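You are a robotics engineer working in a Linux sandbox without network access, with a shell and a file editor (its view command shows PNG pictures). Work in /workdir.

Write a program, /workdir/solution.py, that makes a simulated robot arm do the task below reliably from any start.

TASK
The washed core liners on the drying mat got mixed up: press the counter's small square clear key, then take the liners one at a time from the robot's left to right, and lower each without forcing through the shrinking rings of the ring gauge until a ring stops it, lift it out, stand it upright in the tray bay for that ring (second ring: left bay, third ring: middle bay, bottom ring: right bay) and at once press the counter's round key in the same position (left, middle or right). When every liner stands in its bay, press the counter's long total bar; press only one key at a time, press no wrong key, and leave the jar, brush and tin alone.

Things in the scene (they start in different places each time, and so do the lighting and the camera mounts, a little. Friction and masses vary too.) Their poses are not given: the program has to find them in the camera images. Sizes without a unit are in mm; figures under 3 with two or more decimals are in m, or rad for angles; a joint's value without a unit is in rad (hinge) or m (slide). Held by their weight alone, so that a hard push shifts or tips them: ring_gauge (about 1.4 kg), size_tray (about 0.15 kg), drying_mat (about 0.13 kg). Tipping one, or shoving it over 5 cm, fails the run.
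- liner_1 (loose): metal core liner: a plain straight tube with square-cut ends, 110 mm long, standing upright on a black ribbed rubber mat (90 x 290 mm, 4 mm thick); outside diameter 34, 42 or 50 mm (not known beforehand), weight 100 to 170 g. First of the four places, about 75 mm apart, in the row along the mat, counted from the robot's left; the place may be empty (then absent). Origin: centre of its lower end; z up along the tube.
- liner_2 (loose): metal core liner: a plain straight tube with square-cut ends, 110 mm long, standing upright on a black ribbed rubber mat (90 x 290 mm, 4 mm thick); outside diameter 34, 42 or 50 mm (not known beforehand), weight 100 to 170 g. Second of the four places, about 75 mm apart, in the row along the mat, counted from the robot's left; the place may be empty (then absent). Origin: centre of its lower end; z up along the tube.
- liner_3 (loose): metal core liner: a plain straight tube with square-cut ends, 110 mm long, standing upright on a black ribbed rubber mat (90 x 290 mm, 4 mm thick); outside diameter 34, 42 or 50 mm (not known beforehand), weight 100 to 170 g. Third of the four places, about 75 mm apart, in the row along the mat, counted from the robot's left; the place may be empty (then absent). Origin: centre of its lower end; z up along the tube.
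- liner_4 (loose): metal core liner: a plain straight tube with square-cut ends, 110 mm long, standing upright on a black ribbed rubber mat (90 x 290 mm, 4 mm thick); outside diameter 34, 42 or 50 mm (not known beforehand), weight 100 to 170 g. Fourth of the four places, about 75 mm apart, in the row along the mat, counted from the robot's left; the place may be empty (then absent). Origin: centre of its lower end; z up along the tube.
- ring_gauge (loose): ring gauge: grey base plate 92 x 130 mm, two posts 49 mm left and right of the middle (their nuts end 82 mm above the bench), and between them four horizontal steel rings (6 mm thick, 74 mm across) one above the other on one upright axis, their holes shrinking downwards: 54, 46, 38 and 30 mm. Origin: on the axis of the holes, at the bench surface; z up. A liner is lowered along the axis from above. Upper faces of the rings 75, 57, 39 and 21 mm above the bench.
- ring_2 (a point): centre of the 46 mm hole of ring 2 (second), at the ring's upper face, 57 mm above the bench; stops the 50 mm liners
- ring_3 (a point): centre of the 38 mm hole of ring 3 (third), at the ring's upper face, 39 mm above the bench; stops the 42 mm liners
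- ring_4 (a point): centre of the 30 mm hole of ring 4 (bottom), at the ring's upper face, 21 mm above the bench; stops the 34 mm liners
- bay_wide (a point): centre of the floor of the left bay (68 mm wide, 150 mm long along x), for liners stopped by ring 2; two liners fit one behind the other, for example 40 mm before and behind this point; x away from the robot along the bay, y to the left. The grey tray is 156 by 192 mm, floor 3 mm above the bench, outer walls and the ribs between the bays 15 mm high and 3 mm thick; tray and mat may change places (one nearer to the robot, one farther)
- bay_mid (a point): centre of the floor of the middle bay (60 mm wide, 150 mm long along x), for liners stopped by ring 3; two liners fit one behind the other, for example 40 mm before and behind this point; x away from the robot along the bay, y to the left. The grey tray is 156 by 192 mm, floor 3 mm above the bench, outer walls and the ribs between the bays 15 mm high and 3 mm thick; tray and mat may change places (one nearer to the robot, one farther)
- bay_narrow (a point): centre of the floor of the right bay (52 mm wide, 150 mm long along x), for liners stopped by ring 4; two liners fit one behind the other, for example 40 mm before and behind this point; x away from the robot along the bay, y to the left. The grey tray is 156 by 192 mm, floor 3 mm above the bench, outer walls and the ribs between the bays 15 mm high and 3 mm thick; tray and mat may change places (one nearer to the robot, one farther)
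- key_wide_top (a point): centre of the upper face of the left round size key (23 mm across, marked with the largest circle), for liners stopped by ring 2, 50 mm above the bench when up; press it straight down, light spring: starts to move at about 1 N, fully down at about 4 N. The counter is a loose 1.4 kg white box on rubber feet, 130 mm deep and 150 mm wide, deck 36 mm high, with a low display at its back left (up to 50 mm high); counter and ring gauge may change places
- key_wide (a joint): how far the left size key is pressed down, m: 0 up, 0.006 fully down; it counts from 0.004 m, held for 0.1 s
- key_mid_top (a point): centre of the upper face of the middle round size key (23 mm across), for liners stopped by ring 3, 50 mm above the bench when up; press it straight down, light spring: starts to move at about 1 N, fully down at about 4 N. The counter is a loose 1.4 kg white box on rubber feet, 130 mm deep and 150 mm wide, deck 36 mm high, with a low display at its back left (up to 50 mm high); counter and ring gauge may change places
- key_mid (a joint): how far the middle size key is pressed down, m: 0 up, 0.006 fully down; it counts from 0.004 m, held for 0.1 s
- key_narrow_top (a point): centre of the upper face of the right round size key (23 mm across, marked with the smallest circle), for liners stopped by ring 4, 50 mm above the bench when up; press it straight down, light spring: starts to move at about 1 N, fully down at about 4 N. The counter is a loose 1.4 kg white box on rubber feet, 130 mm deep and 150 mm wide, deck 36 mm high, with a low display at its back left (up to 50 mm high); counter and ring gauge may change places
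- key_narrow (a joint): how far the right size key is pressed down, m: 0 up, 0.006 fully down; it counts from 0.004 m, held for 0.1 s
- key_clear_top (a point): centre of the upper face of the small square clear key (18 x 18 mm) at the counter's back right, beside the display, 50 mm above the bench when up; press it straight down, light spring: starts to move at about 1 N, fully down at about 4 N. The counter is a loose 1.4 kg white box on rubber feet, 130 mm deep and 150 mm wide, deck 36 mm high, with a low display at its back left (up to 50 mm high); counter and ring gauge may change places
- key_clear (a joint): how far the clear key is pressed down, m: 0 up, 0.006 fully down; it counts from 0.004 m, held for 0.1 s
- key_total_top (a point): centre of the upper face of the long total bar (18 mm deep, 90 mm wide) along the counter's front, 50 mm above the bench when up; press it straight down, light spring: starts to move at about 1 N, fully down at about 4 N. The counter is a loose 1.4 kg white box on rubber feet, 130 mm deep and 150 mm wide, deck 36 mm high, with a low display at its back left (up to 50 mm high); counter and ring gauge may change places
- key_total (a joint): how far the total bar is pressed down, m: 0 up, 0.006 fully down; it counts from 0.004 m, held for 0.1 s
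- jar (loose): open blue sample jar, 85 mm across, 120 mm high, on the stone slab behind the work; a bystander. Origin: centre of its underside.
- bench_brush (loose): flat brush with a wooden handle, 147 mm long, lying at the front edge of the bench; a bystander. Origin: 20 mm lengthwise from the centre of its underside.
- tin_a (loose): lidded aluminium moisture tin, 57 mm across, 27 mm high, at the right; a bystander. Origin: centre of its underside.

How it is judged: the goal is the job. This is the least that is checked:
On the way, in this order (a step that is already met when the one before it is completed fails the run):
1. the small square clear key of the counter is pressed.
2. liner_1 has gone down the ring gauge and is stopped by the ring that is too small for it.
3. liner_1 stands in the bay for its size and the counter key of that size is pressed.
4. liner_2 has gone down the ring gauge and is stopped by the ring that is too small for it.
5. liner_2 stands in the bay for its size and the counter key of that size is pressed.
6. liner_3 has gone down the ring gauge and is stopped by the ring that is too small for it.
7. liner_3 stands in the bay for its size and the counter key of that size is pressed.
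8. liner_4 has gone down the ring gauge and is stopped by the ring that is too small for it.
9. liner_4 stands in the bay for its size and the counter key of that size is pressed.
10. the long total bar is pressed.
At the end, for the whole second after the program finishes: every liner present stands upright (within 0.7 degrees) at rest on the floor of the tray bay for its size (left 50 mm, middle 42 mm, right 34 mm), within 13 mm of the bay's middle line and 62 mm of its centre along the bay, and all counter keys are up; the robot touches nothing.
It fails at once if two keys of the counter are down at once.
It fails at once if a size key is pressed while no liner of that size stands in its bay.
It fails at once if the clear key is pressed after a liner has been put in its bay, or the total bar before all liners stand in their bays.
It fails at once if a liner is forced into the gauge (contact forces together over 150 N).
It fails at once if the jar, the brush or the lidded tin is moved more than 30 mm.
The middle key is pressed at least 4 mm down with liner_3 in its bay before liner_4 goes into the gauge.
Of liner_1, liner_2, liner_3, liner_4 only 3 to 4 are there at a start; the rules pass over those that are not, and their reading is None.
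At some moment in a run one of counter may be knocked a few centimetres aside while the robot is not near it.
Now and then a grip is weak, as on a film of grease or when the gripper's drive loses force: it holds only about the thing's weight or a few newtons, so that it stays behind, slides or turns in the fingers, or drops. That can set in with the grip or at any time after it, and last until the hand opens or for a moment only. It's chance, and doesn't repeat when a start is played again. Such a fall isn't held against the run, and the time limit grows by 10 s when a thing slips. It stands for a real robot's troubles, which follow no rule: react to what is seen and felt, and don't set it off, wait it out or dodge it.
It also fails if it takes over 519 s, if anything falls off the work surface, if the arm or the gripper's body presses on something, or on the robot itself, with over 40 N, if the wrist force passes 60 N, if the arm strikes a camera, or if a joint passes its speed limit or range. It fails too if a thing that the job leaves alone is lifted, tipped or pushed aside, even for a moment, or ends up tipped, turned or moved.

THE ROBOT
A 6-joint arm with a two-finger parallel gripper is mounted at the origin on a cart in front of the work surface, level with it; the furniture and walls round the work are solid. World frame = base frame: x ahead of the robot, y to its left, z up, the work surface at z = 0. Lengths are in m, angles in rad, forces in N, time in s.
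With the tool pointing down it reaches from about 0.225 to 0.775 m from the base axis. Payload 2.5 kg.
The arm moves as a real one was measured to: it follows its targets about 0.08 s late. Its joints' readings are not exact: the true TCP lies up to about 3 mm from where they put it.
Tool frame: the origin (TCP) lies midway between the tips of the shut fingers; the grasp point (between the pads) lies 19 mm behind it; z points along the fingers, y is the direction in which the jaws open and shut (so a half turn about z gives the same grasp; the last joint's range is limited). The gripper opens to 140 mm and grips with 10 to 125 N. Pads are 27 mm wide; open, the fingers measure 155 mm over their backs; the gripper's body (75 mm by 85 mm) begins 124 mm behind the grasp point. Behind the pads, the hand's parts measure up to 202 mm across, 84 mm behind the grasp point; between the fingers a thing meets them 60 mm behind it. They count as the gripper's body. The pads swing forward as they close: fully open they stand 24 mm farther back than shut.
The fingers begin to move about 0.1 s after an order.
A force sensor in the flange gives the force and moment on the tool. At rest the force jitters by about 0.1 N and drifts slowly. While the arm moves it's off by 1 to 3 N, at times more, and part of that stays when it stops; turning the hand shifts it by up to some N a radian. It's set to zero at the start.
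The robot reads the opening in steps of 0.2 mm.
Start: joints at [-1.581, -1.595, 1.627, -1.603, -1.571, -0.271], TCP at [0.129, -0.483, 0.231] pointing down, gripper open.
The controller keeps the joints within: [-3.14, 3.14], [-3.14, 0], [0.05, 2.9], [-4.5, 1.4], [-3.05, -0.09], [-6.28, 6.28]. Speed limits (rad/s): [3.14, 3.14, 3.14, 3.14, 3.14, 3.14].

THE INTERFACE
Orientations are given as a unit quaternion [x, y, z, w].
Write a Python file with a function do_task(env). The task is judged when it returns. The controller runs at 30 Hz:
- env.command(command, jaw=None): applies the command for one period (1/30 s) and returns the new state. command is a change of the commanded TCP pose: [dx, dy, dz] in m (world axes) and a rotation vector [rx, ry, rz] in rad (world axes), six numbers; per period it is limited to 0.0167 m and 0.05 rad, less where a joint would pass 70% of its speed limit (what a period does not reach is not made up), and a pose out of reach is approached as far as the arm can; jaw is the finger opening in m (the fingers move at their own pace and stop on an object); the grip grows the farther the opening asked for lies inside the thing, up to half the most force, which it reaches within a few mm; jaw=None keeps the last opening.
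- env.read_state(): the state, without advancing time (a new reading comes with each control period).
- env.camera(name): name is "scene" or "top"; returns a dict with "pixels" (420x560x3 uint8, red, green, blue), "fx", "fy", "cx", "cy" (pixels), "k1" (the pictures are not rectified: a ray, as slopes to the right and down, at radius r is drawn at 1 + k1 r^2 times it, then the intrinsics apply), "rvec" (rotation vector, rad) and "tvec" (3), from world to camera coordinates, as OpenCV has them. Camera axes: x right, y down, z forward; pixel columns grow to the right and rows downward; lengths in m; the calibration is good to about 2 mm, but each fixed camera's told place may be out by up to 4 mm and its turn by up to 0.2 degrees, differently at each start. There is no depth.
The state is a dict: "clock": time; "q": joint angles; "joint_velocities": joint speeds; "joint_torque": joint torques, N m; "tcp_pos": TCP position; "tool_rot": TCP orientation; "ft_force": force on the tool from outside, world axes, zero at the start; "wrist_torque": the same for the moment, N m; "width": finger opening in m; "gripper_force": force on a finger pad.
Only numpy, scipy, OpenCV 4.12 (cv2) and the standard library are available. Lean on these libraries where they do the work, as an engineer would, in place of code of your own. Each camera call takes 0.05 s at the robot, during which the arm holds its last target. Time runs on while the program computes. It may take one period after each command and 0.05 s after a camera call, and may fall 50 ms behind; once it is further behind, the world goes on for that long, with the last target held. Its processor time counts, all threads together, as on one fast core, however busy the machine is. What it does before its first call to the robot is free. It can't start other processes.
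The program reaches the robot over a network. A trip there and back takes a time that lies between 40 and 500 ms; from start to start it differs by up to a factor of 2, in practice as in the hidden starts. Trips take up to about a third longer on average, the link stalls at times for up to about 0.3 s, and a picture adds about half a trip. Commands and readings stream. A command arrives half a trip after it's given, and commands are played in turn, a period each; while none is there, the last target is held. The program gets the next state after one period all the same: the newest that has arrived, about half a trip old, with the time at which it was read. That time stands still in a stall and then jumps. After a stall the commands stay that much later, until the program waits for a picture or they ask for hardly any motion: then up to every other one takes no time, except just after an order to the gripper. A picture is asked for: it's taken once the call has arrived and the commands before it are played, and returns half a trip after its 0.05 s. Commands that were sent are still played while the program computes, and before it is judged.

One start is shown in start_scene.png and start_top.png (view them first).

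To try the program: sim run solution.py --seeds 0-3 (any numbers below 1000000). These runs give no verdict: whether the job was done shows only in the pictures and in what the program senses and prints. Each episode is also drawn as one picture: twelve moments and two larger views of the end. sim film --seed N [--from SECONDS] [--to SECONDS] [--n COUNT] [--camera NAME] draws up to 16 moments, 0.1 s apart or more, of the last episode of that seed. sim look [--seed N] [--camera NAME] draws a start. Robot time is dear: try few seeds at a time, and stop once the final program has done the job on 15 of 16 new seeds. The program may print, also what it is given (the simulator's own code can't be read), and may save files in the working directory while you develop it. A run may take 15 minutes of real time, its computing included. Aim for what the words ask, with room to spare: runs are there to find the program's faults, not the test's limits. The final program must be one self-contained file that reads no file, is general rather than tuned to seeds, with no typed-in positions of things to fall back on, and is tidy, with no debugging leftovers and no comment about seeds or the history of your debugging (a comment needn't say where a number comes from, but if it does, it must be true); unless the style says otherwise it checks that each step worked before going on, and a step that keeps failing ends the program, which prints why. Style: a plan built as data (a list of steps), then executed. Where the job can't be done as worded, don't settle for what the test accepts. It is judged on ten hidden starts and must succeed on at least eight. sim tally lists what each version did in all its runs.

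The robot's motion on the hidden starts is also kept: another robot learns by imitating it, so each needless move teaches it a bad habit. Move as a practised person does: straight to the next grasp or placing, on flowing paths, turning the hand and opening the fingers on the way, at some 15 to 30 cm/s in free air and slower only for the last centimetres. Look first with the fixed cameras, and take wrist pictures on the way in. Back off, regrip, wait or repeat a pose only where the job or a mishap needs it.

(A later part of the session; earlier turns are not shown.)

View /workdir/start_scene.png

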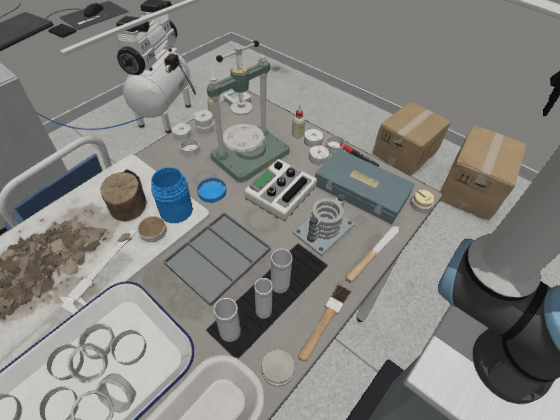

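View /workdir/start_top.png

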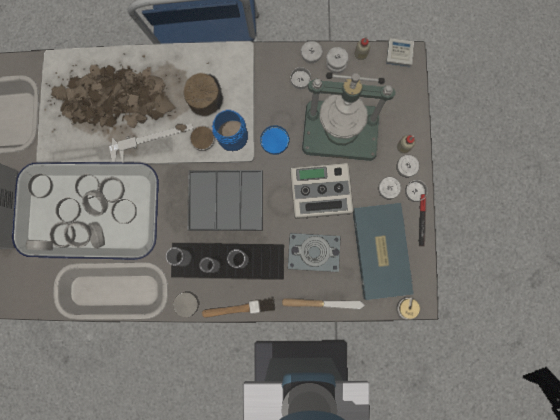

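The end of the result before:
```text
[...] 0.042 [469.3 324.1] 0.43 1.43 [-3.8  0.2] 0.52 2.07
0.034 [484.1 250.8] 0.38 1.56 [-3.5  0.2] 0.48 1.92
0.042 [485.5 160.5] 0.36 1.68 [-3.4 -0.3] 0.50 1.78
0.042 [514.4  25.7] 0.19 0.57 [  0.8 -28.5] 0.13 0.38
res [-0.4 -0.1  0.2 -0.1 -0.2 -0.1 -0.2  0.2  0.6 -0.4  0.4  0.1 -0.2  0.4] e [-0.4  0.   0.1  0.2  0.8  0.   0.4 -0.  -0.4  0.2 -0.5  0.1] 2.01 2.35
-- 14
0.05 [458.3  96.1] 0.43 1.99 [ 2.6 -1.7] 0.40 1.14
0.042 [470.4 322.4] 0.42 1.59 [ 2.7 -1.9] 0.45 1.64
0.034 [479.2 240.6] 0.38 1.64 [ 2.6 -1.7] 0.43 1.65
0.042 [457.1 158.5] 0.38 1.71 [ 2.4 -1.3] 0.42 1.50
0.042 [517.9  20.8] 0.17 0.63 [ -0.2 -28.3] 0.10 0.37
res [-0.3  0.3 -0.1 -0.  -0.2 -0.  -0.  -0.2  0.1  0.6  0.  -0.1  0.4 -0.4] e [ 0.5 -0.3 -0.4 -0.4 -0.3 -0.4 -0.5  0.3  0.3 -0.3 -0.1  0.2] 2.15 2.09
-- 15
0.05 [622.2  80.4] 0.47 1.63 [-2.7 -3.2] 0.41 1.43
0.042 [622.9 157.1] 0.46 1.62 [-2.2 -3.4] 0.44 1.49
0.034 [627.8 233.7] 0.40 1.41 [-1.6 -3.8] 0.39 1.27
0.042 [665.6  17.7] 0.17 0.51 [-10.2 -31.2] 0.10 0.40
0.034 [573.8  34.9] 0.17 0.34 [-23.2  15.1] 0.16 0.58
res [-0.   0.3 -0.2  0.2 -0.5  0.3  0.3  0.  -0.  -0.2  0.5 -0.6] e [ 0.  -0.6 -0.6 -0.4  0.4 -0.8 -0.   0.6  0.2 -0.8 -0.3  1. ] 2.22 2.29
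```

```bash
cd /workdir; cat > exp1_tail.py <<'E'

import pickle
PERIOD=1/30
Y=np.radians(np.arange(-15,16,3.))
def survey(env):
    a=env.camera('top'); b=env.camera('scene'); T=View(a); S=View(b)
    m,_=refine([T],MAT,search(T,MAT,BOX,Y)[0])
    maps=[]
    for D in DIAMETERS:
        grid,mp=score_map(T,rim_model(D),(m[0]-.08,m[0]+.08,m[1]-.19,m[1]+.19),[0]); maps.append(mp[0])
    maps=np.array(maps); L=[]
    for _ in range(4):
        k,i,j=np.unravel_index(maps.argmax(),maps.shape); p=grid[i,j,:2]
        maps[:,np.linalg.norm(grid[...,:2]-p,axis=-1)<.04]=-1
        M=rim_model(DIAMETERS[k])
        p,s2=climb(lambda u:contrast(T,M+np.r_[u,0]),p,(MM,MM))
        q,s3=search(S,M,(p[0]-.04,p[0]+.04,p[1]-.04,p[1]+.04),[0])
        q,s4=climb(lambda u:contrast(S,M+np.r_[u,0]),q[:2],(MM,MM))
        if s2>.9: L.append(((p+q)/2,DIAMETERS[k],(q-p)/2))
    off=np.r_[np.mean([l[2] for l in L],0),0]
    L.sort(key=lambda l:-l[0][1])
    return L,[refine([T],M,search(T,M,BOX,Y)[0])[0]+off for M in (GAUGE,COUNTER,TRAY)],a,b
def do_task(env):
    L,(g,c,t),a,b=survey(env); print(L,g,c,t)
    s=env.read_state(); pos=s['tcp_pos'].copy(); rot=Rotation.from_quat(s['tool_rot'])
    log=[]; pics={'start':(a,b)}; tag=['']
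    def step(p,r=None,jaw=None):
        nonlocal pos,rot,s
        r=rot if r is None else r
        s=env.command(np.r_[p-pos,(r*rot.inv()).as_rotvec()],jaw); pos=p.copy(); rot=r
        log.append((tag[0],pos.copy(),jaw,s))
    def go(p,v=.2,r=None,jaw=None):
        p=np.array(p); p0=pos.copy(); r0=rot; w=np.zeros(3) if r is None else (r*rot.inv()).as_rotvec()
        n=int(max(np.linalg.norm(p-p0)/v*1.57*30,8))
        for k in range(1,n+1):
            u=.5-.5*np.cos(np.pi*k/n); step(p0+(p-p0)*u,Rotation.from_rotvec(w*u)*r0,jaw)
    def wait(n,jaw=None):
        for _ in range(n): step(pos,jaw=jaw)
    def pic(n): pics[n]=(env.camera('top'),env.camera('scene'),env.read_state())
    def down(zmin,f,v=.004):
        wait(15); f0=s['ft_force'][2]
        while pos[2]>zmin and s['ft_force'][2]-f0<f: step(pos-[0,0,v/30])
        wait(20)
    R=Rotation.from_euler('z',-np.pi/2)*Rotation.from_euler('x',np.pi)
    k=placed(np.array([.0415,-.044,.05]),c)
    tag[0]='go'; go([.42,-.2,.22],r=R,jaw=0.); go(k+[0,0,.05]); go(k+[0,0,.007]); wait(10); pic('key')
    tag[0]='key'; down(.036,7)
    tag[0]='go'; go([*k[:2],.18])
    p,D,_=L[0]
    go([*p,.18],jaw=D+.03); go([*p,.078]); wait(10); pic('pre')
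    tag[0]='grip'
    for d in (.004,0,-.001,-.002,-.004,-.008,-.002): wait(20,D+d)
    pic('grip')
    tag[0]='go'; go([*p,.21]); wait(15); pic('lift'); go([*g[:2],.21]); go([*g[:2],.074+.1]); wait(15); pic('hover100');go([*g[:2],.074+.083]); wait(15); pic('hover83')
    tag[0]='ins'; down(.085,6,.006); pic('in')
    tag[0]='go'; go([*g[:2],.21]); q=placed(np.array([0,-.008,0]),t); go([*q[:2],.21]); go([*q[:2],.085])
    tag[0]='put'; down(.06,5); tag[0]='open'; wait(20,D+.02); pic('put'); go([*q[:2],.14]); wait(10); pic('up')
    k=placed(np.array([0,0,.05]),c)
    go([*k[:2],.14],jaw=0.); go(k+[0,0,.02]); wait(10); pic('key2')
    pickle.dump((log,pics,L,g,c,t),open('exp1.pkl','wb'))
E
cat vis.py exp1_tail.py > exp1.py; sim run exp1.py --seeds 0
cat > a1.py <<'E'
import pickle,numpy as np,cv2
np.set_printoptions(precision=2,suppress=True,linewidth=200)
log,pics,*_=pickle.load(open('exp1.pkl','rb'))
for tg in ('key','grip','ins','put','open'):
    r=[l for l in log if l[0]==tg]; print(tg)
    r=r[::5] if tg=='grip' else r[-75::3] if tg!='key' else r[30::3]
    for _,p,j,s in r: print('%.2f'%s['clock'],p*1e3,(s['tcp_pos']-p)*1e3,s['ft_force'],s['wrist_torque'],j,'%.1f %.1f'%(s['width']*1e3,s['gripper_force']))
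n=[k for k in pics if k!='start']; print(n)
for c,(x0,x1,y0,y1) in enumerate([(120,400,100,340),(140,420,100,340)]):
    ims=[cv2.resize(pics[k][c]['pixels'][y0:y1,x0:x1,::-1],None,fx=1.7,fy=1.7,interpolation=cv2.INTER_CUBIC) for k in n]; ims+=[0*ims[0]]*2
    cv2.imwrite(['top','scene'][c]+'.png',np.vstack([np.hstack(ims[i:i+4]) for i in (0,4,8)]))
E
python3 a1.py
```

View /workdir/top.png

View /workdir/scene.png

```text
seed 0: ran (60.92 s, 0.17 s of it while the program computed)
  peaks (forces smoothed over 0.04 s; joint_speed as a share of its limit): {'wrist_N': 32.57, 'joint_speed': 0.18}
  printed:
    [(array([0.62008665, 0.31562056]), 0.042, array([-0.0031945 , -0.00058125])), (array([0.60988637, 0.24613384]), 0.034, array([-0.00307683, -0.00076373])), (array([0.61853027, 0.17668162]), 0.042, array([-0.00308971, -0.00066759])), (array([0.62747347, 0.09713709]), 0.05, array([-0.00324167, -0.00054828]))] [ 0.63821692 -0.03557239  0.09589922] [ 0.46797465 -0.02537071  0.10669135] [ 0.4676348   0.19419234 -0.05476786]
seed 0 drawn, picture: /workdir/pics/film_17_0.png
1 run
key
8.71 [513.92 -64.7   54.87] [ 0.02 -0.01  1.75] [ 1.37 -0.31  0.1 ] [-0.   -0.04  0.  ] None 0.0 0.0
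8.82 [513.92 -64.7   54.47] [ 0.02 -0.    1.69] [ 1.33  0.02 -0.33] [-0.01 -0.05  0.  ] None 0.0 0.0
8.92 [513.92 -64.7   54.07] [ 0.03 -0.01  1.77] [ 1.22 -0.15  0.12] [-0.   -0.05 -0.  ] None 0.0 0.0
8.99 [513.92 -64.7   53.67] [0.01 0.   1.87] [ 1.22 -0.35  0.43] [-0.02 -0.05  0.  ] None 0.0 0.0
9.07 [513.92 -64.7   53.27] [ 0.01 -0.    1.98] [ 0.96 -0.72 -0.1 ] [-0.03 -0.04 -0.01] None 0.0 0.0
9.22 [513.92 -64.7   52.87] [-0.    0.01  1.73] [ 1.   -0.77  0.  ] [-0.01 -0.03 -0.01] None 0.0 0.0
9.31 [513.92 -64.7   52.47] [ 0.01 -0.01  1.82] [ 1.27 -0.84  0.35] [-0.02 -0.04 -0.  ] None 0.0 0.0
9.41 [513.92 -64.7   52.07] [0.01 0.   1.8 ] [ 1.21 -0.27  0.4 ] [-0.01 -0.05  0.  ] None 0.0 0.0
9.51 [513.92 -64.7   51.67] [0.01 0.01 1.81] [ 1.56 -0.36 -0.23] [-0.01 -0.06 -0.  ] None 0.0 0.0
9.62 [513.92 -64.7   51.27] [ 0.01 -0.01  1.74] [ 1.76 -0.43  0.44] [-0.01 -0.04 -0.  ] None 0.0 0.0
9.72 [513.92 -64.7   50.87] [0.01 0.01 1.73] [ 1.22 -0.88 -0.2 ] [-0.03 -0.05 -0.01] None 0.0 0.0
9.81 [513.92 -64.7   50.47] [ 0.   -0.01  1.8 ] [ 1.35 -1.13  0.24] [-0.03 -0.05  0.  ] None 0.0 0.0
9.93 [513.92 -64.7   50.07] [0.01 0.01 1.73] [ 1.82 -0.86  0.38] [-0.03 -0.06 -0.01] None 0.0 0.0
10.03 [513.92 -64.7   49.67] [ 0.01 -0.01  1.74] [ 1.18 -0.73 -0.24] [-0.04 -0.04 -0.01] None 0.0 0.0
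10.12 [513.92 -64.7   49.27] [ 0.01 -0.02  1.78] [ 1.85 -0.72  0.43] [-0.02 -0.05 -0.  ] None 0.0 0.0
10.19 [513.92 -64.7   48.87] [ 0.03 -0.01  1.91] [ 1.43 -0.04  1.68] [0.03 0.07 0.  ] None 0.0 0.5
10.32 [513.92 -64.7   48.47] [0.02 0.   1.78] [ 1.11 -0.41  1.84] [0.04 0.1  0.01] None 0.0 0.6
10.38 [513.92 -64.7   48.07] [0.01 0.01 1.96] [ 0.82 -0.49  1.69] [ 0.04  0.12 -0.  ] None 0.0 0.7
10.52 [513.92 -64.7   47.67] [0.03 0.   1.84] [ 0.93 -0.04  1.7 ] [0.07 0.15 0.  ] None 0.0 0.8
10.60 [513.92 -64.7   47.27] [ 0.03 -0.01  1.92] [ 1.3  -0.12  2.34] [0.07 0.17 0.  ] None 0.0 0.8
10.71 [513.92 -64.7   46.87] [ 0.04 -0.    1.91] [ 0.91 -0.31  2.27] [0.08 0.19 0.01] None 0.0 0.9
10.81 [513.92 -64.7   46.47] [ 0.05 -0.01  1.92] [ 0.61 -0.28  2.7 ] [0.08 0.21 0.01] None 0.0 1.0
10.92 [513.92 -64.7   46.07] [ 0.05 -0.03  1.89] [0.86 0.01 2.66] [ 0.09  0.23 -0.  ] None 0.0 1.1
11.00 [513.92 -64.7   45.67] [ 0.05 -0.01  1.96] [1.   0.13 2.2 ] [0.11 0.25 0.01] None 0.0 1.2
11.12 [513.92 -64.7   45.27] [ 0.05 -0.01  1.87] [ 0.36 -0.24  2.56] [0.11 0.29 0.  ] None 0.0 1.3
11.22 [513.92 -64.7   44.87] [ 0.05 -0.01  1.87] [ 0.41 -0.07  2.73] [ 0.11  0.31 -0.  ] None 0.0 1.4
11.32 [513.92 -64.7   44.47] [ 0.04 -0.02  1.91] [-0.27 -0.35  2.56] [ 0.12  0.35 -0.01] None 0.0 1.5
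11.39 [513.92 -64.7   44.07] [ 0.06 -0.    2.02] [-0.14 -0.09  3.1 ] [0.14 0.37 0.  ] None 0.0 1.5
11.52 [513.92 -64.7   43.67] [ 0.06 -0.01  1.93] [-0.09  0.07  3.  ] [ 0.14  0.39 -0.  ] None 0.0 1.6
11.62 [513.92 -64.7   43.27] [ 0.07 -0.02  1.94] [-0.3   0.17  3.29] [0.16 0.42 0.01] None 0.0 1.7
11.71 [513.92 -64.7   42.87] [ 0.06 -0.02  1.97] [0.02 0.17 3.84] [ 0.16  0.42 -0.  ] None 0.0 1.8
11.82 [513.92 -64.7   42.73] [ 0.14 -0.05  1.88] [-1.99  0.82  9.74] [ 0.45  1.22 -0.01] None 0.0 5.0
11.93 [513.92 -64.7   42.73] [ 0.22 -0.06  1.72] [-4.24  1.6  15.46] [ 0.69  1.95 -0.01] None 0.0 7.7
12.03 [513.92 -64.7   42.73] [ 0.3  -0.07  1.56] [-6.03  2.07 19.8 ] [ 0.9   2.59 -0.03] None 0.0 10.1
12.11 [513.92 -64.7   42.73] [ 0.35 -0.1   1.43] [-7.37  2.78 24.2 ] [ 1.08  3.16 -0.01] None 0.0 12.1
12.19 [513.92 -64.7   42.73] [ 0.39 -0.12  1.32] [-8.72  3.31 26.87] [ 1.22  3.58 -0.02] None 0.0 13.6
12.32 [513.92 -64.7   42.73] [ 0.42 -0.14  1.36] [-8.93  3.44 26.69] [ 1.22  3.6  -0.03] None 0.0 13.5
12.41 [513.92 -64.7   42.73] [ 0.41 -0.13  1.35] [-9.08  3.41 26.58] [ 1.21  3.59 -0.02] None 0.0 13.4
grip
18.85 [620.09 315.62  78.  ] [0.   0.   0.01] [ 1.69 -0.23  0.39] [-0.01 -0.06  0.01] 0.046 72.0 0.0
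19.02 [620.09 315.62  78.  ] [ 0.01 -0.02 -0.01] [ 1.71 -0.24  0.05] [-0.   -0.05  0.01] 0.046 72.0 0.0
19.20 [620.09 315.62  78.  ] [ 0.01  0.   -0.01] [ 1.85 -0.3   0.28] [ 0.   -0.06  0.01] 0.046 72.0 0.0
19.37 [620.09 315.62  78.  ] [ 0.01 -0.    0.01] [ 1.37 -0.18  0.13] [ 0.   -0.05  0.01] 0.046 48.0 0.0
19.51 [620.09 315.62  78.  ] [ 0.01 -0.01 -0.01] [ 1.65 -0.28  0.21] [-0.   -0.05  0.01] 0.042 46.0 0.0
19.70 [620.09 315.62  78.  ] [ 0.01 -0.    0.  ] [ 1.8  -0.05 -0.22] [-0.01 -0.05  0.01] 0.042 46.0 0.0
19.82 [620.09 315.62  78.  ] [0.02 0.   0.02] [ 1.58 -0.2   0.42] [-0.01 -0.06  0.  ] 0.042 46.0 0.0
20.02 [620.09 315.62  78.  ] [-0.03  0.01  0.03] [1.   0.06 0.93] [-0.01  0.16  0.  ] 0.042 42.0 0.6
20.19 [620.09 315.62  78.  ] [-0.05  0.02  0.01] [ 1.34 -0.04  0.79] [-0.01  0.15  0.  ] 0.041 42.0 0.6
20.36 [620.09 315.62  78.  ] [-0.05  0.   -0.02] [1.08 0.32 0.77] [-0.01  0.14  0.01] 0.041 42.0 0.6
20.53 [620.09 315.62  78.  ] [-0.05  0.02  0.01] [1.45 0.17 0.67] [-0.02  0.15  0.  ] 0.041 42.0 0.6
20.68 [620.09 315.62  78.  ] [-0.05  0.01  0.06] [ 0.98 -0.34  1.67] [-0.04  0.31  0.  ] 0.041 41.5 11.8
20.87 [620.09 315.62  78.  ] [-0.06  0.04  0.08] [0.76 0.04 1.21] [-0.05  0.31  0.01] 0.04 41.5 11.8
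21.03 [620.09 315.62  78.  ] [-0.05  0.04  0.09] [ 0.98 -0.09  1.36] [-0.05  0.31  0.01] 0.04 41.5 11.8
21.18 [620.09 315.62  78.  ] [-0.05  0.02  0.08] [ 0.64 -0.13  1.48] [-0.05  0.31  0.  ] 0.04 41.5 11.8
21.33 [620.09 315.62  78.  ] [-0.04  0.04  0.14] [ 0.76 -0.02  2.13] [-0.07  0.44  0.01] 0.04 40.9 24.7
21.52 [620.09 315.62  78.  ] [-0.03  0.03  0.15] [0.47 0.32 2.14] [-0.08  0.44  0.  ] 0.038000000000000006 40.9 24.7
21.70 [620.09 315.62  78.  ] [-0.06  0.04  0.13] [ 0.18 -0.03  2.03] [-0.07  0.45  0.01] 0.038000000000000006 40.9 24.7
21.81 [620.09 315.62  78.  ] [-0.05  0.03  0.15] [0.23 0.05 2.12] [-0.08  0.44 -0.01] 0.038000000000000006 40.9 24.7
22.02 [620.09 315.62  78.  ] [0.04 0.04 0.29] [0.22 0.05 3.11] [-0.09  0.47  0.01] 0.038000000000000006 39.9 51.7
22.15 [620.09 315.62  78.  ] [0.03 0.06 0.28] [-0.28  0.3   3.05] [-0.09  0.47  0.01] 0.034 39.9 51.7
22.35 [620.09 315.62  78.  ] [0.03 0.05 0.29] [0.04 0.48 3.06] [-0.08  0.47  0.  ] 0.034 39.9 51.7
22.53 [620.09 315.62  78.  ] [0.04 0.06 0.3 ] [0.18 0.17 3.11] [-0.09  0.46  0.01] 0.034 39.9 51.7
22.70 [620.09 315.62  78.  ] [0.05 0.06 0.33] [-0.2   0.    1.79] [-0.13  0.55  0.01] 0.034 39.6 61.3
22.86 [620.09 315.62  78.  ] [0.03 0.05 0.32] [0.25 0.17 3.52] [-0.1   0.55 -0.  ] 0.04 39.6 61.4
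23.03 [620.09 315.62  78.  ] [0.03 0.06 0.33] [-0.07  0.09  3.63] [-0.11  0.54  0.01] 0.04 39.6 61.4
23.20 [620.09 315.62  78.  ] [0.05 0.05 0.34] [-0.06  0.08  3.68] [-0.11  0.54  0.  ] 0.04 39.6 61.4
23.34 [620.09 315.62  78.  ] [0.05 0.06 0.35] [ 1.62  0.28 -0.84] [ 0.   -0.06  0.01] 0.04 39.9 51.3
ins
40.63 [638.22 -35.57 120.6 ] [-0.07  0.02  2.57] [ 1.36  0.26 -0.57] [ 0.01 -0.06  0.  ] None 40.4 39.4
40.73 [638.22 -35.57 120.  ] [-0.08  0.03  2.63] [ 1.39  0.13 -0.7 ] [ 0.01 -0.05  0.01] None 40.4 39.4
40.84 [638.22 -35.57 119.4 ] [-0.07  0.02  2.54] [ 0.94  0.31 -0.86] [ 0.01 -0.04  0.  ] None 40.4 39.4
40.91 [638.22 -35.57 118.8 ] [-0.07  0.01  2.73] [ 1.08  0.12 -0.93] [ 0.01 -0.03 -0.  ] None 40.4 39.4
41.04 [638.22 -35.57 118.2 ] [-0.08  0.02  2.53] [ 0.99  0.36 -0.55] [ 0.01 -0.05  0.  ] None 40.4 39.4
41.13 [638.22 -35.57 117.6 ] [-0.09  0.03  2.56] [ 1.35  0.14 -0.82] [-0.01 -0.06  0.01] None 40.4 39.4
41.25 [638.22 -35.57 117.  ] [-0.07  0.03  2.48] [ 1.66 -0.14 -1.44] [ 0.   -0.06 -0.  ] None 40.4 39.4
41.35 [638.22 -35.57 116.4 ] [-0.08  0.03  2.48] [ 1.97 -0.22 -1.56] [-0.   -0.07  0.01] None 40.4 39.4
41.42 [638.22 -35.57 115.8 ] [-0.09  0.02  2.72] [ 1.89 -0.14 -1.24] [-0.   -0.06  0.01] None 40.4 39.4
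41.51 [638.22 -35.57 115.2 ] [-0.07  0.01  2.84] [ 1.44  0.2  -1.39] [ 0.01 -0.05  0.  ] None 40.4 39.4
41.62 [638.22 -35.57 114.6 ] [-0.07  0.03  2.74] [ 1.62  0.09 -1.43] [ 0.01 -0.05  0.01] None 40.4 39.4
41.74 [638.22 -35.57 114.  ] [-0.08  0.01  2.62] [ 1.61  0.16 -1.17] [ 0.01 -0.05  0.01] None 40.4 39.4
41.84 [638.22 -35.57 113.4 ] [-0.08  0.03  2.62] [ 1.16 -0.24 -1.24] [-0.   -0.04  0.01] None 40.4 39.4
41.94 [638.22 -35.57 112.8 ] [-0.08  0.02  2.63] [ 1.8  -0.69 -1.13] [-0.01 -0.06 -0.  ] None 40.4 39.4
42.00 [638.22 -35.57 112.2 ] [-0.1   0.01  2.87] [ 1.85 -0.33 -0.91] [-0.02 -0.05  0.  ] None 40.4 39.4
42.12 [638.22 -35.57 111.6 ] [-0.09  0.02  2.77] [ 1.78 -0.39 -1.49] [-0.   -0.05  0.01] None 40.4 39.4
42.23 [638.22 -35.57 111.  ] [-0.08  0.02  2.69] [ 1.8  -0.29 -0.86] [-0.   -0.05  0.  ] None 40.4 39.4
42.33 [638.22 -35.57 110.4 ] [-0.07  0.03  2.73] [ 1.78 -0.85 -1.03] [-0.02 -0.05 -0.01] None 40.4 39.4
42.44 [638.22 -35.57 109.8 ] [ 0.15 -0.05  3.08] [ 0.04 -0.37  6.6 ] [ 0.08  0.43 -0.  ] None 40.4 39.7
42.49 [638.22 -35.57 109.8 ] [ 0.25 -0.05  3.02] [-0.33 -0.18  9.16] [ 0.12  0.65 -0.01] None 40.4 39.9
42.64 [638.22 -35.57 109.8 ] [ 0.52 -0.11  2.84] [-1.97  0.2  16.57] [ 0.27  1.28 -0.02] None 40.4 40.5
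42.73 [638.22 -35.57 109.8 ] [ 0.7  -0.16  2.72] [-2.76  0.83 21.27] [ 0.35  1.61 -0.03] None 40.4 40.9
42.85 [638.22 -35.57 109.8 ] [ 0.87 -0.19  2.63] [-5.01  1.56 28.61] [ 0.54  2.55 -0.02] None 40.4 41.4
42.92 [638.22 -35.57 109.8 ] [ 0.91 -0.2   2.63] [-5.94  1.54 29.21] [ 0.57  2.75 -0.04] None 40.4 41.4
43.05 [638.22 -35.57 109.8 ] [ 0.88 -0.19  2.62] [-5.46  1.64 28.86] [ 0.56  2.72 -0.03] None 40.4 41.4
put
49.51 [467.2 186.2  81.4] [-0.09 -0.    1.77] [ 1.61 -0.35 -1.06] [-0.   -0.04  0.01] None 40.4 39.0
49.66 [467.2 186.2  81. ] [-0.11  0.    1.56] [ 1.84 -0.14 -1.48] [-0.   -0.05  0.01] None 40.4 39.0
49.75 [467.2 186.2  80.6] [-0.09 -0.    1.61] [ 1.68 -0.59 -0.67] [-0.   -0.05 -0.  ] None 40.4 39.0
49.85 [467.2 186.2  80.2] [-0.1  -0.01  1.61] [ 1.83 -0.37 -1.12] [-0.01 -0.05  0.01] None 40.4 39.0
49.94 [467.2 186.2  79.8] [-0.11 -0.01  1.73] [ 1.76 -0.58 -0.98] [-0.03 -0.05  0.  ] None 40.4 39.0
50.02 [467.2 186.2  79.4] [-0.09 -0.01  1.87] [ 1.77 -0.57 -0.73] [-0.02 -0.06 -0.  ] None 40.4 39.0
50.16 [467.2 186.2  79. ] [-0.09 -0.    1.71] [ 1.83 -0.28 -1.15] [-0.02 -0.06 -0.  ] None 40.4 39.0
50.20 [467.2 186.2  78.6] [-0.09 -0.01  1.94] [ 1.67 -0.18 -1.29] [-0.02 -0.05  0.  ] None 40.4 39.0
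50.33 [467.2 186.2  78.2] [-0.1  -0.01  1.8 ] [ 1.72 -0.34 -0.85] [-0.01 -0.07 -0.  ] None 40.4 39.0
50.42 [467.2 186.2  77.8] [-0.11 -0.01  1.87] [ 1.7  -0.27 -1.51] [-0.   -0.05  0.  ] None 40.4 38.9
50.55 [467.2 186.2  77.4] [-0.09 -0.01  1.75] [ 1.46  0.11 -1.45] [-0.   -0.05  0.  ] None 40.4 38.9
50.64 [467.2 186.2  77. ] [-0.09 -0.01  1.77] [ 1.53  0.04 -1.49] [-0.01 -0.05  0.  ] None 40.4 38.9
50.73 [467.2 186.2  76.6] [-0.09 -0.01  1.8 ] [ 1.46 -0.27 -0.95] [-0.01 -0.05  0.  ] None 40.4 38.9
50.73 [467.2 186.2  76.2] [-0.09 -0.01  2.2 ] [ 1.46 -0.27 -0.95] [-0.01 -0.05  0.  ] None 40.4 38.9
50.96 [467.2 186.2  75.8] [-0.11 -0.01  1.69] [ 1.31 -0.37 -0.98] [-0.02 -0.04  0.01] None 40.4 38.9
51.04 [467.2 186.2  75.4] [-0.11  0.    1.83] [ 1.56 -0.54 -1.35] [-0.01 -0.03 -0.01] None 40.4 38.9
51.15 [467.2 186.2  75. ] [-0.1  -0.01  1.96] [ 1.26 -0.72 -1.35] [-0.02 -0.04 -0.01] None 40.4 38.9
51.25 [467.2 186.2  74.6] [-0.11  0.01  1.96] [ 1.66 -0.32 -1.2 ] [-0.01 -0.05 -0.  ] None 40.4 38.9
51.36 [467.2 186.2  74.2] [0.05 0.   2.15] [-0.06 -0.5   5.06] [-0.09  0.56 -0.  ] None 40.4 39.3
51.44 [467.2 186.2  74.2] [0.21 0.03 2.11] [-1.12 -0.66  9.77] [-0.17  1.05 -0.  ] None 40.4 39.8
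51.56 [467.2 186.2  74.2] [0.4  0.08 2.03] [-2.78 -0.52 16.53] [-0.25  1.71 -0.  ] None 40.4 40.4
51.66 [467.2 186.2  74.2] [0.57 0.09 1.95] [-3.98 -0.99 21.92] [-0.33  2.28 -0.01] None 40.4 40.8
51.75 [467.2 186.2  74.2] [0.74 0.12 1.9 ] [-5.27 -1.56 27.23] [-0.4   2.8  -0.01] None 40.4 41.3
51.81 [467.2 186.2  74.2] [0.83 0.13 1.84] [-5.73 -1.53 30.56] [-0.46  3.14 -0.01] None 40.4 41.5
51.95 [467.2 186.2  74.2] [0.95 0.16 1.85] [-6.3  -1.74 31.51] [-0.48  3.27 -0.01] None 40.4 41.6
open
55.84 [467.2  185.99 140.  ] [-0.    0.23  0.  ] [ 1.45  0.07 -0.23] [ 0.01 -0.02  0.01] 0.0 62.0 0.0
55.93 [467.21 182.74 140.  ] [-0.01  3.45  0.01] [ 0.99  0.07 -0.36] [ 0.01 -0.04  0.  ] 0.0 62.0 0.0
56.04 [467.24 175.73 140.  ] [-0.04 10.47  0.01] [ 1.3   0.02 -0.36] [-0.   -0.03  0.  ] 0.0 62.0 0.0
56.11 [467.27 165.2  140.  ] [-0.07 21.    0.  ] [ 1.02  0.25 -0.57] [ 0.01 -0.03 -0.  ] 0.0 62.0 0.0
56.25 [467.32 151.54 140.  ] [-0.13 34.37  0.  ] [ 1.27  0.32 -0.55] [ 0.05 -0.04  0.01] 0.0 61.1 0.0
56.33 [467.38 135.26 140.  ] [-0.19 49.1   0.01] [ 1.38  0.32 -0.75] [ 0.07 -0.03 -0.  ] 0.0 43.9 0.0
56.45 [467.45 116.95 140.  ] [-0.23 60.14 -0.  ] [ 0.7  -0.29  0.06] [ 0.05 -0.04 -0.  ] 0.0 12.6 0.0
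56.54 [467.52  97.3  140.  ] [-0.29 70.87 -0.02] [ 2.02  0.25 -0.18] [ 0.08 -0.04  0.01] 0.0 0.0 0.0
56.64 [467.6   77.03 140.  ] [-0.27 78.3   0.01] [ 2.44  1.47 -0.06] [ 0.05 -0.04 -0.  ] 0.0 0.0 0.0
56.74 [467.67  56.88 140.  ] [-0.28 82.86 -0.  ] [ 2.92 -0.73  0.48] [ 0.05 -0.03  0.01] 0.0 0.0 0.0
56.84 [467.74  37.6  140.  ] [-0.26 84.35  0.01] [ 2.13 -1.32 -0.27] [ 0.03 -0.05 -0.  ] 0.0 0.0 0.0
56.95 [467.81  19.89 140.  ] [-0.24 81.09  0.02] [0.14 0.93 0.56] [ 0.02 -0.04  0.01] 0.0 0.0 0.0
57.02 [467.87   4.42 140.  ] [-0.24 83.15  0.03] [0.64 0.64 0.63] [-0.   -0.05  0.  ] 0.0 0.0 0.0
57.14 [467.91  -8.24 140.  ] [-0.15 72.11  0.07] [ 1.44  0.38 -0.05] [-0.01 -0.05  0.  ] 0.0 0.0 0.0
57.25 [467.95 -17.64 140.  ] [-0.16 60.4   0.01] [ 1.45 -0.33 -0.95] [-0.03 -0.05  0.01] 0.0 0.0 0.0
57.34 [467.97 -23.42 140.  ] [-0.13 49.47  0.01] [ 2.09 -1.8   0.03] [-0.04 -0.06 -0.  ] 0.0 0.0 0.0
57.42 [467.97 -25.37 140.  ] [-0.09 38.96  0.03] [ 1.48 -0.44  0.81] [-0.05 -0.05 -0.  ] 0.0 0.0 0.0
57.49 [467.97 -25.37 134.1 ] [-0.06 27.92  5.91] [ 2.42 -0.81 -0.14] [-0.06 -0.06  0.  ] None 0.0 0.0
57.62 [467.97 -25.37 118.39] [-0.02 12.37 21.6 ] [ 0.8  -0.93 -0.69] [-0.08 -0.05  0.  ] None 0.0 0.0
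57.71 [467.97 -25.37  98.17] [-0.03  5.73 41.81] [ 0.9  -0.93 -0.73] [-0.08 -0.06 -0.01] None 0.0 0.0
57.82 [467.97 -25.37  80.25] [ 0.    0.92 59.73] [ 1.68 -0.64  0.32] [-0.07 -0.04 -0.01] None 0.0 0.0
57.93 [467.97 -25.37  70.67] [ 0.23 -0.1  66.76] [1.98 0.26 1.22] [-0.   -0.05  0.01] None 0.0 0.0
58.05 [467.97 -25.37  70.  ] [ 0.38 -0.13 53.08] [ 2.22 -1.37  2.54] [-0.01 -0.06  0.  ] None 0.0 0.0
58.15 [467.97 -25.37  70.  ] [ 0.24 -0.08 36.58] [0.6  0.27 2.58] [-0.02 -0.06  0.  ] None 0.0 0.0
58.23 [467.97 -25.37  70.  ] [ 0.12 -0.04 22.27] [ 1.63 -0.73 -0.14] [-0.02 -0.07 -0.01] None 0.0 0.0
['key', 'pre', 'grip', 'lift', 'hover100', 'hover83', 'in', 'put', 'up', 'key2']
```

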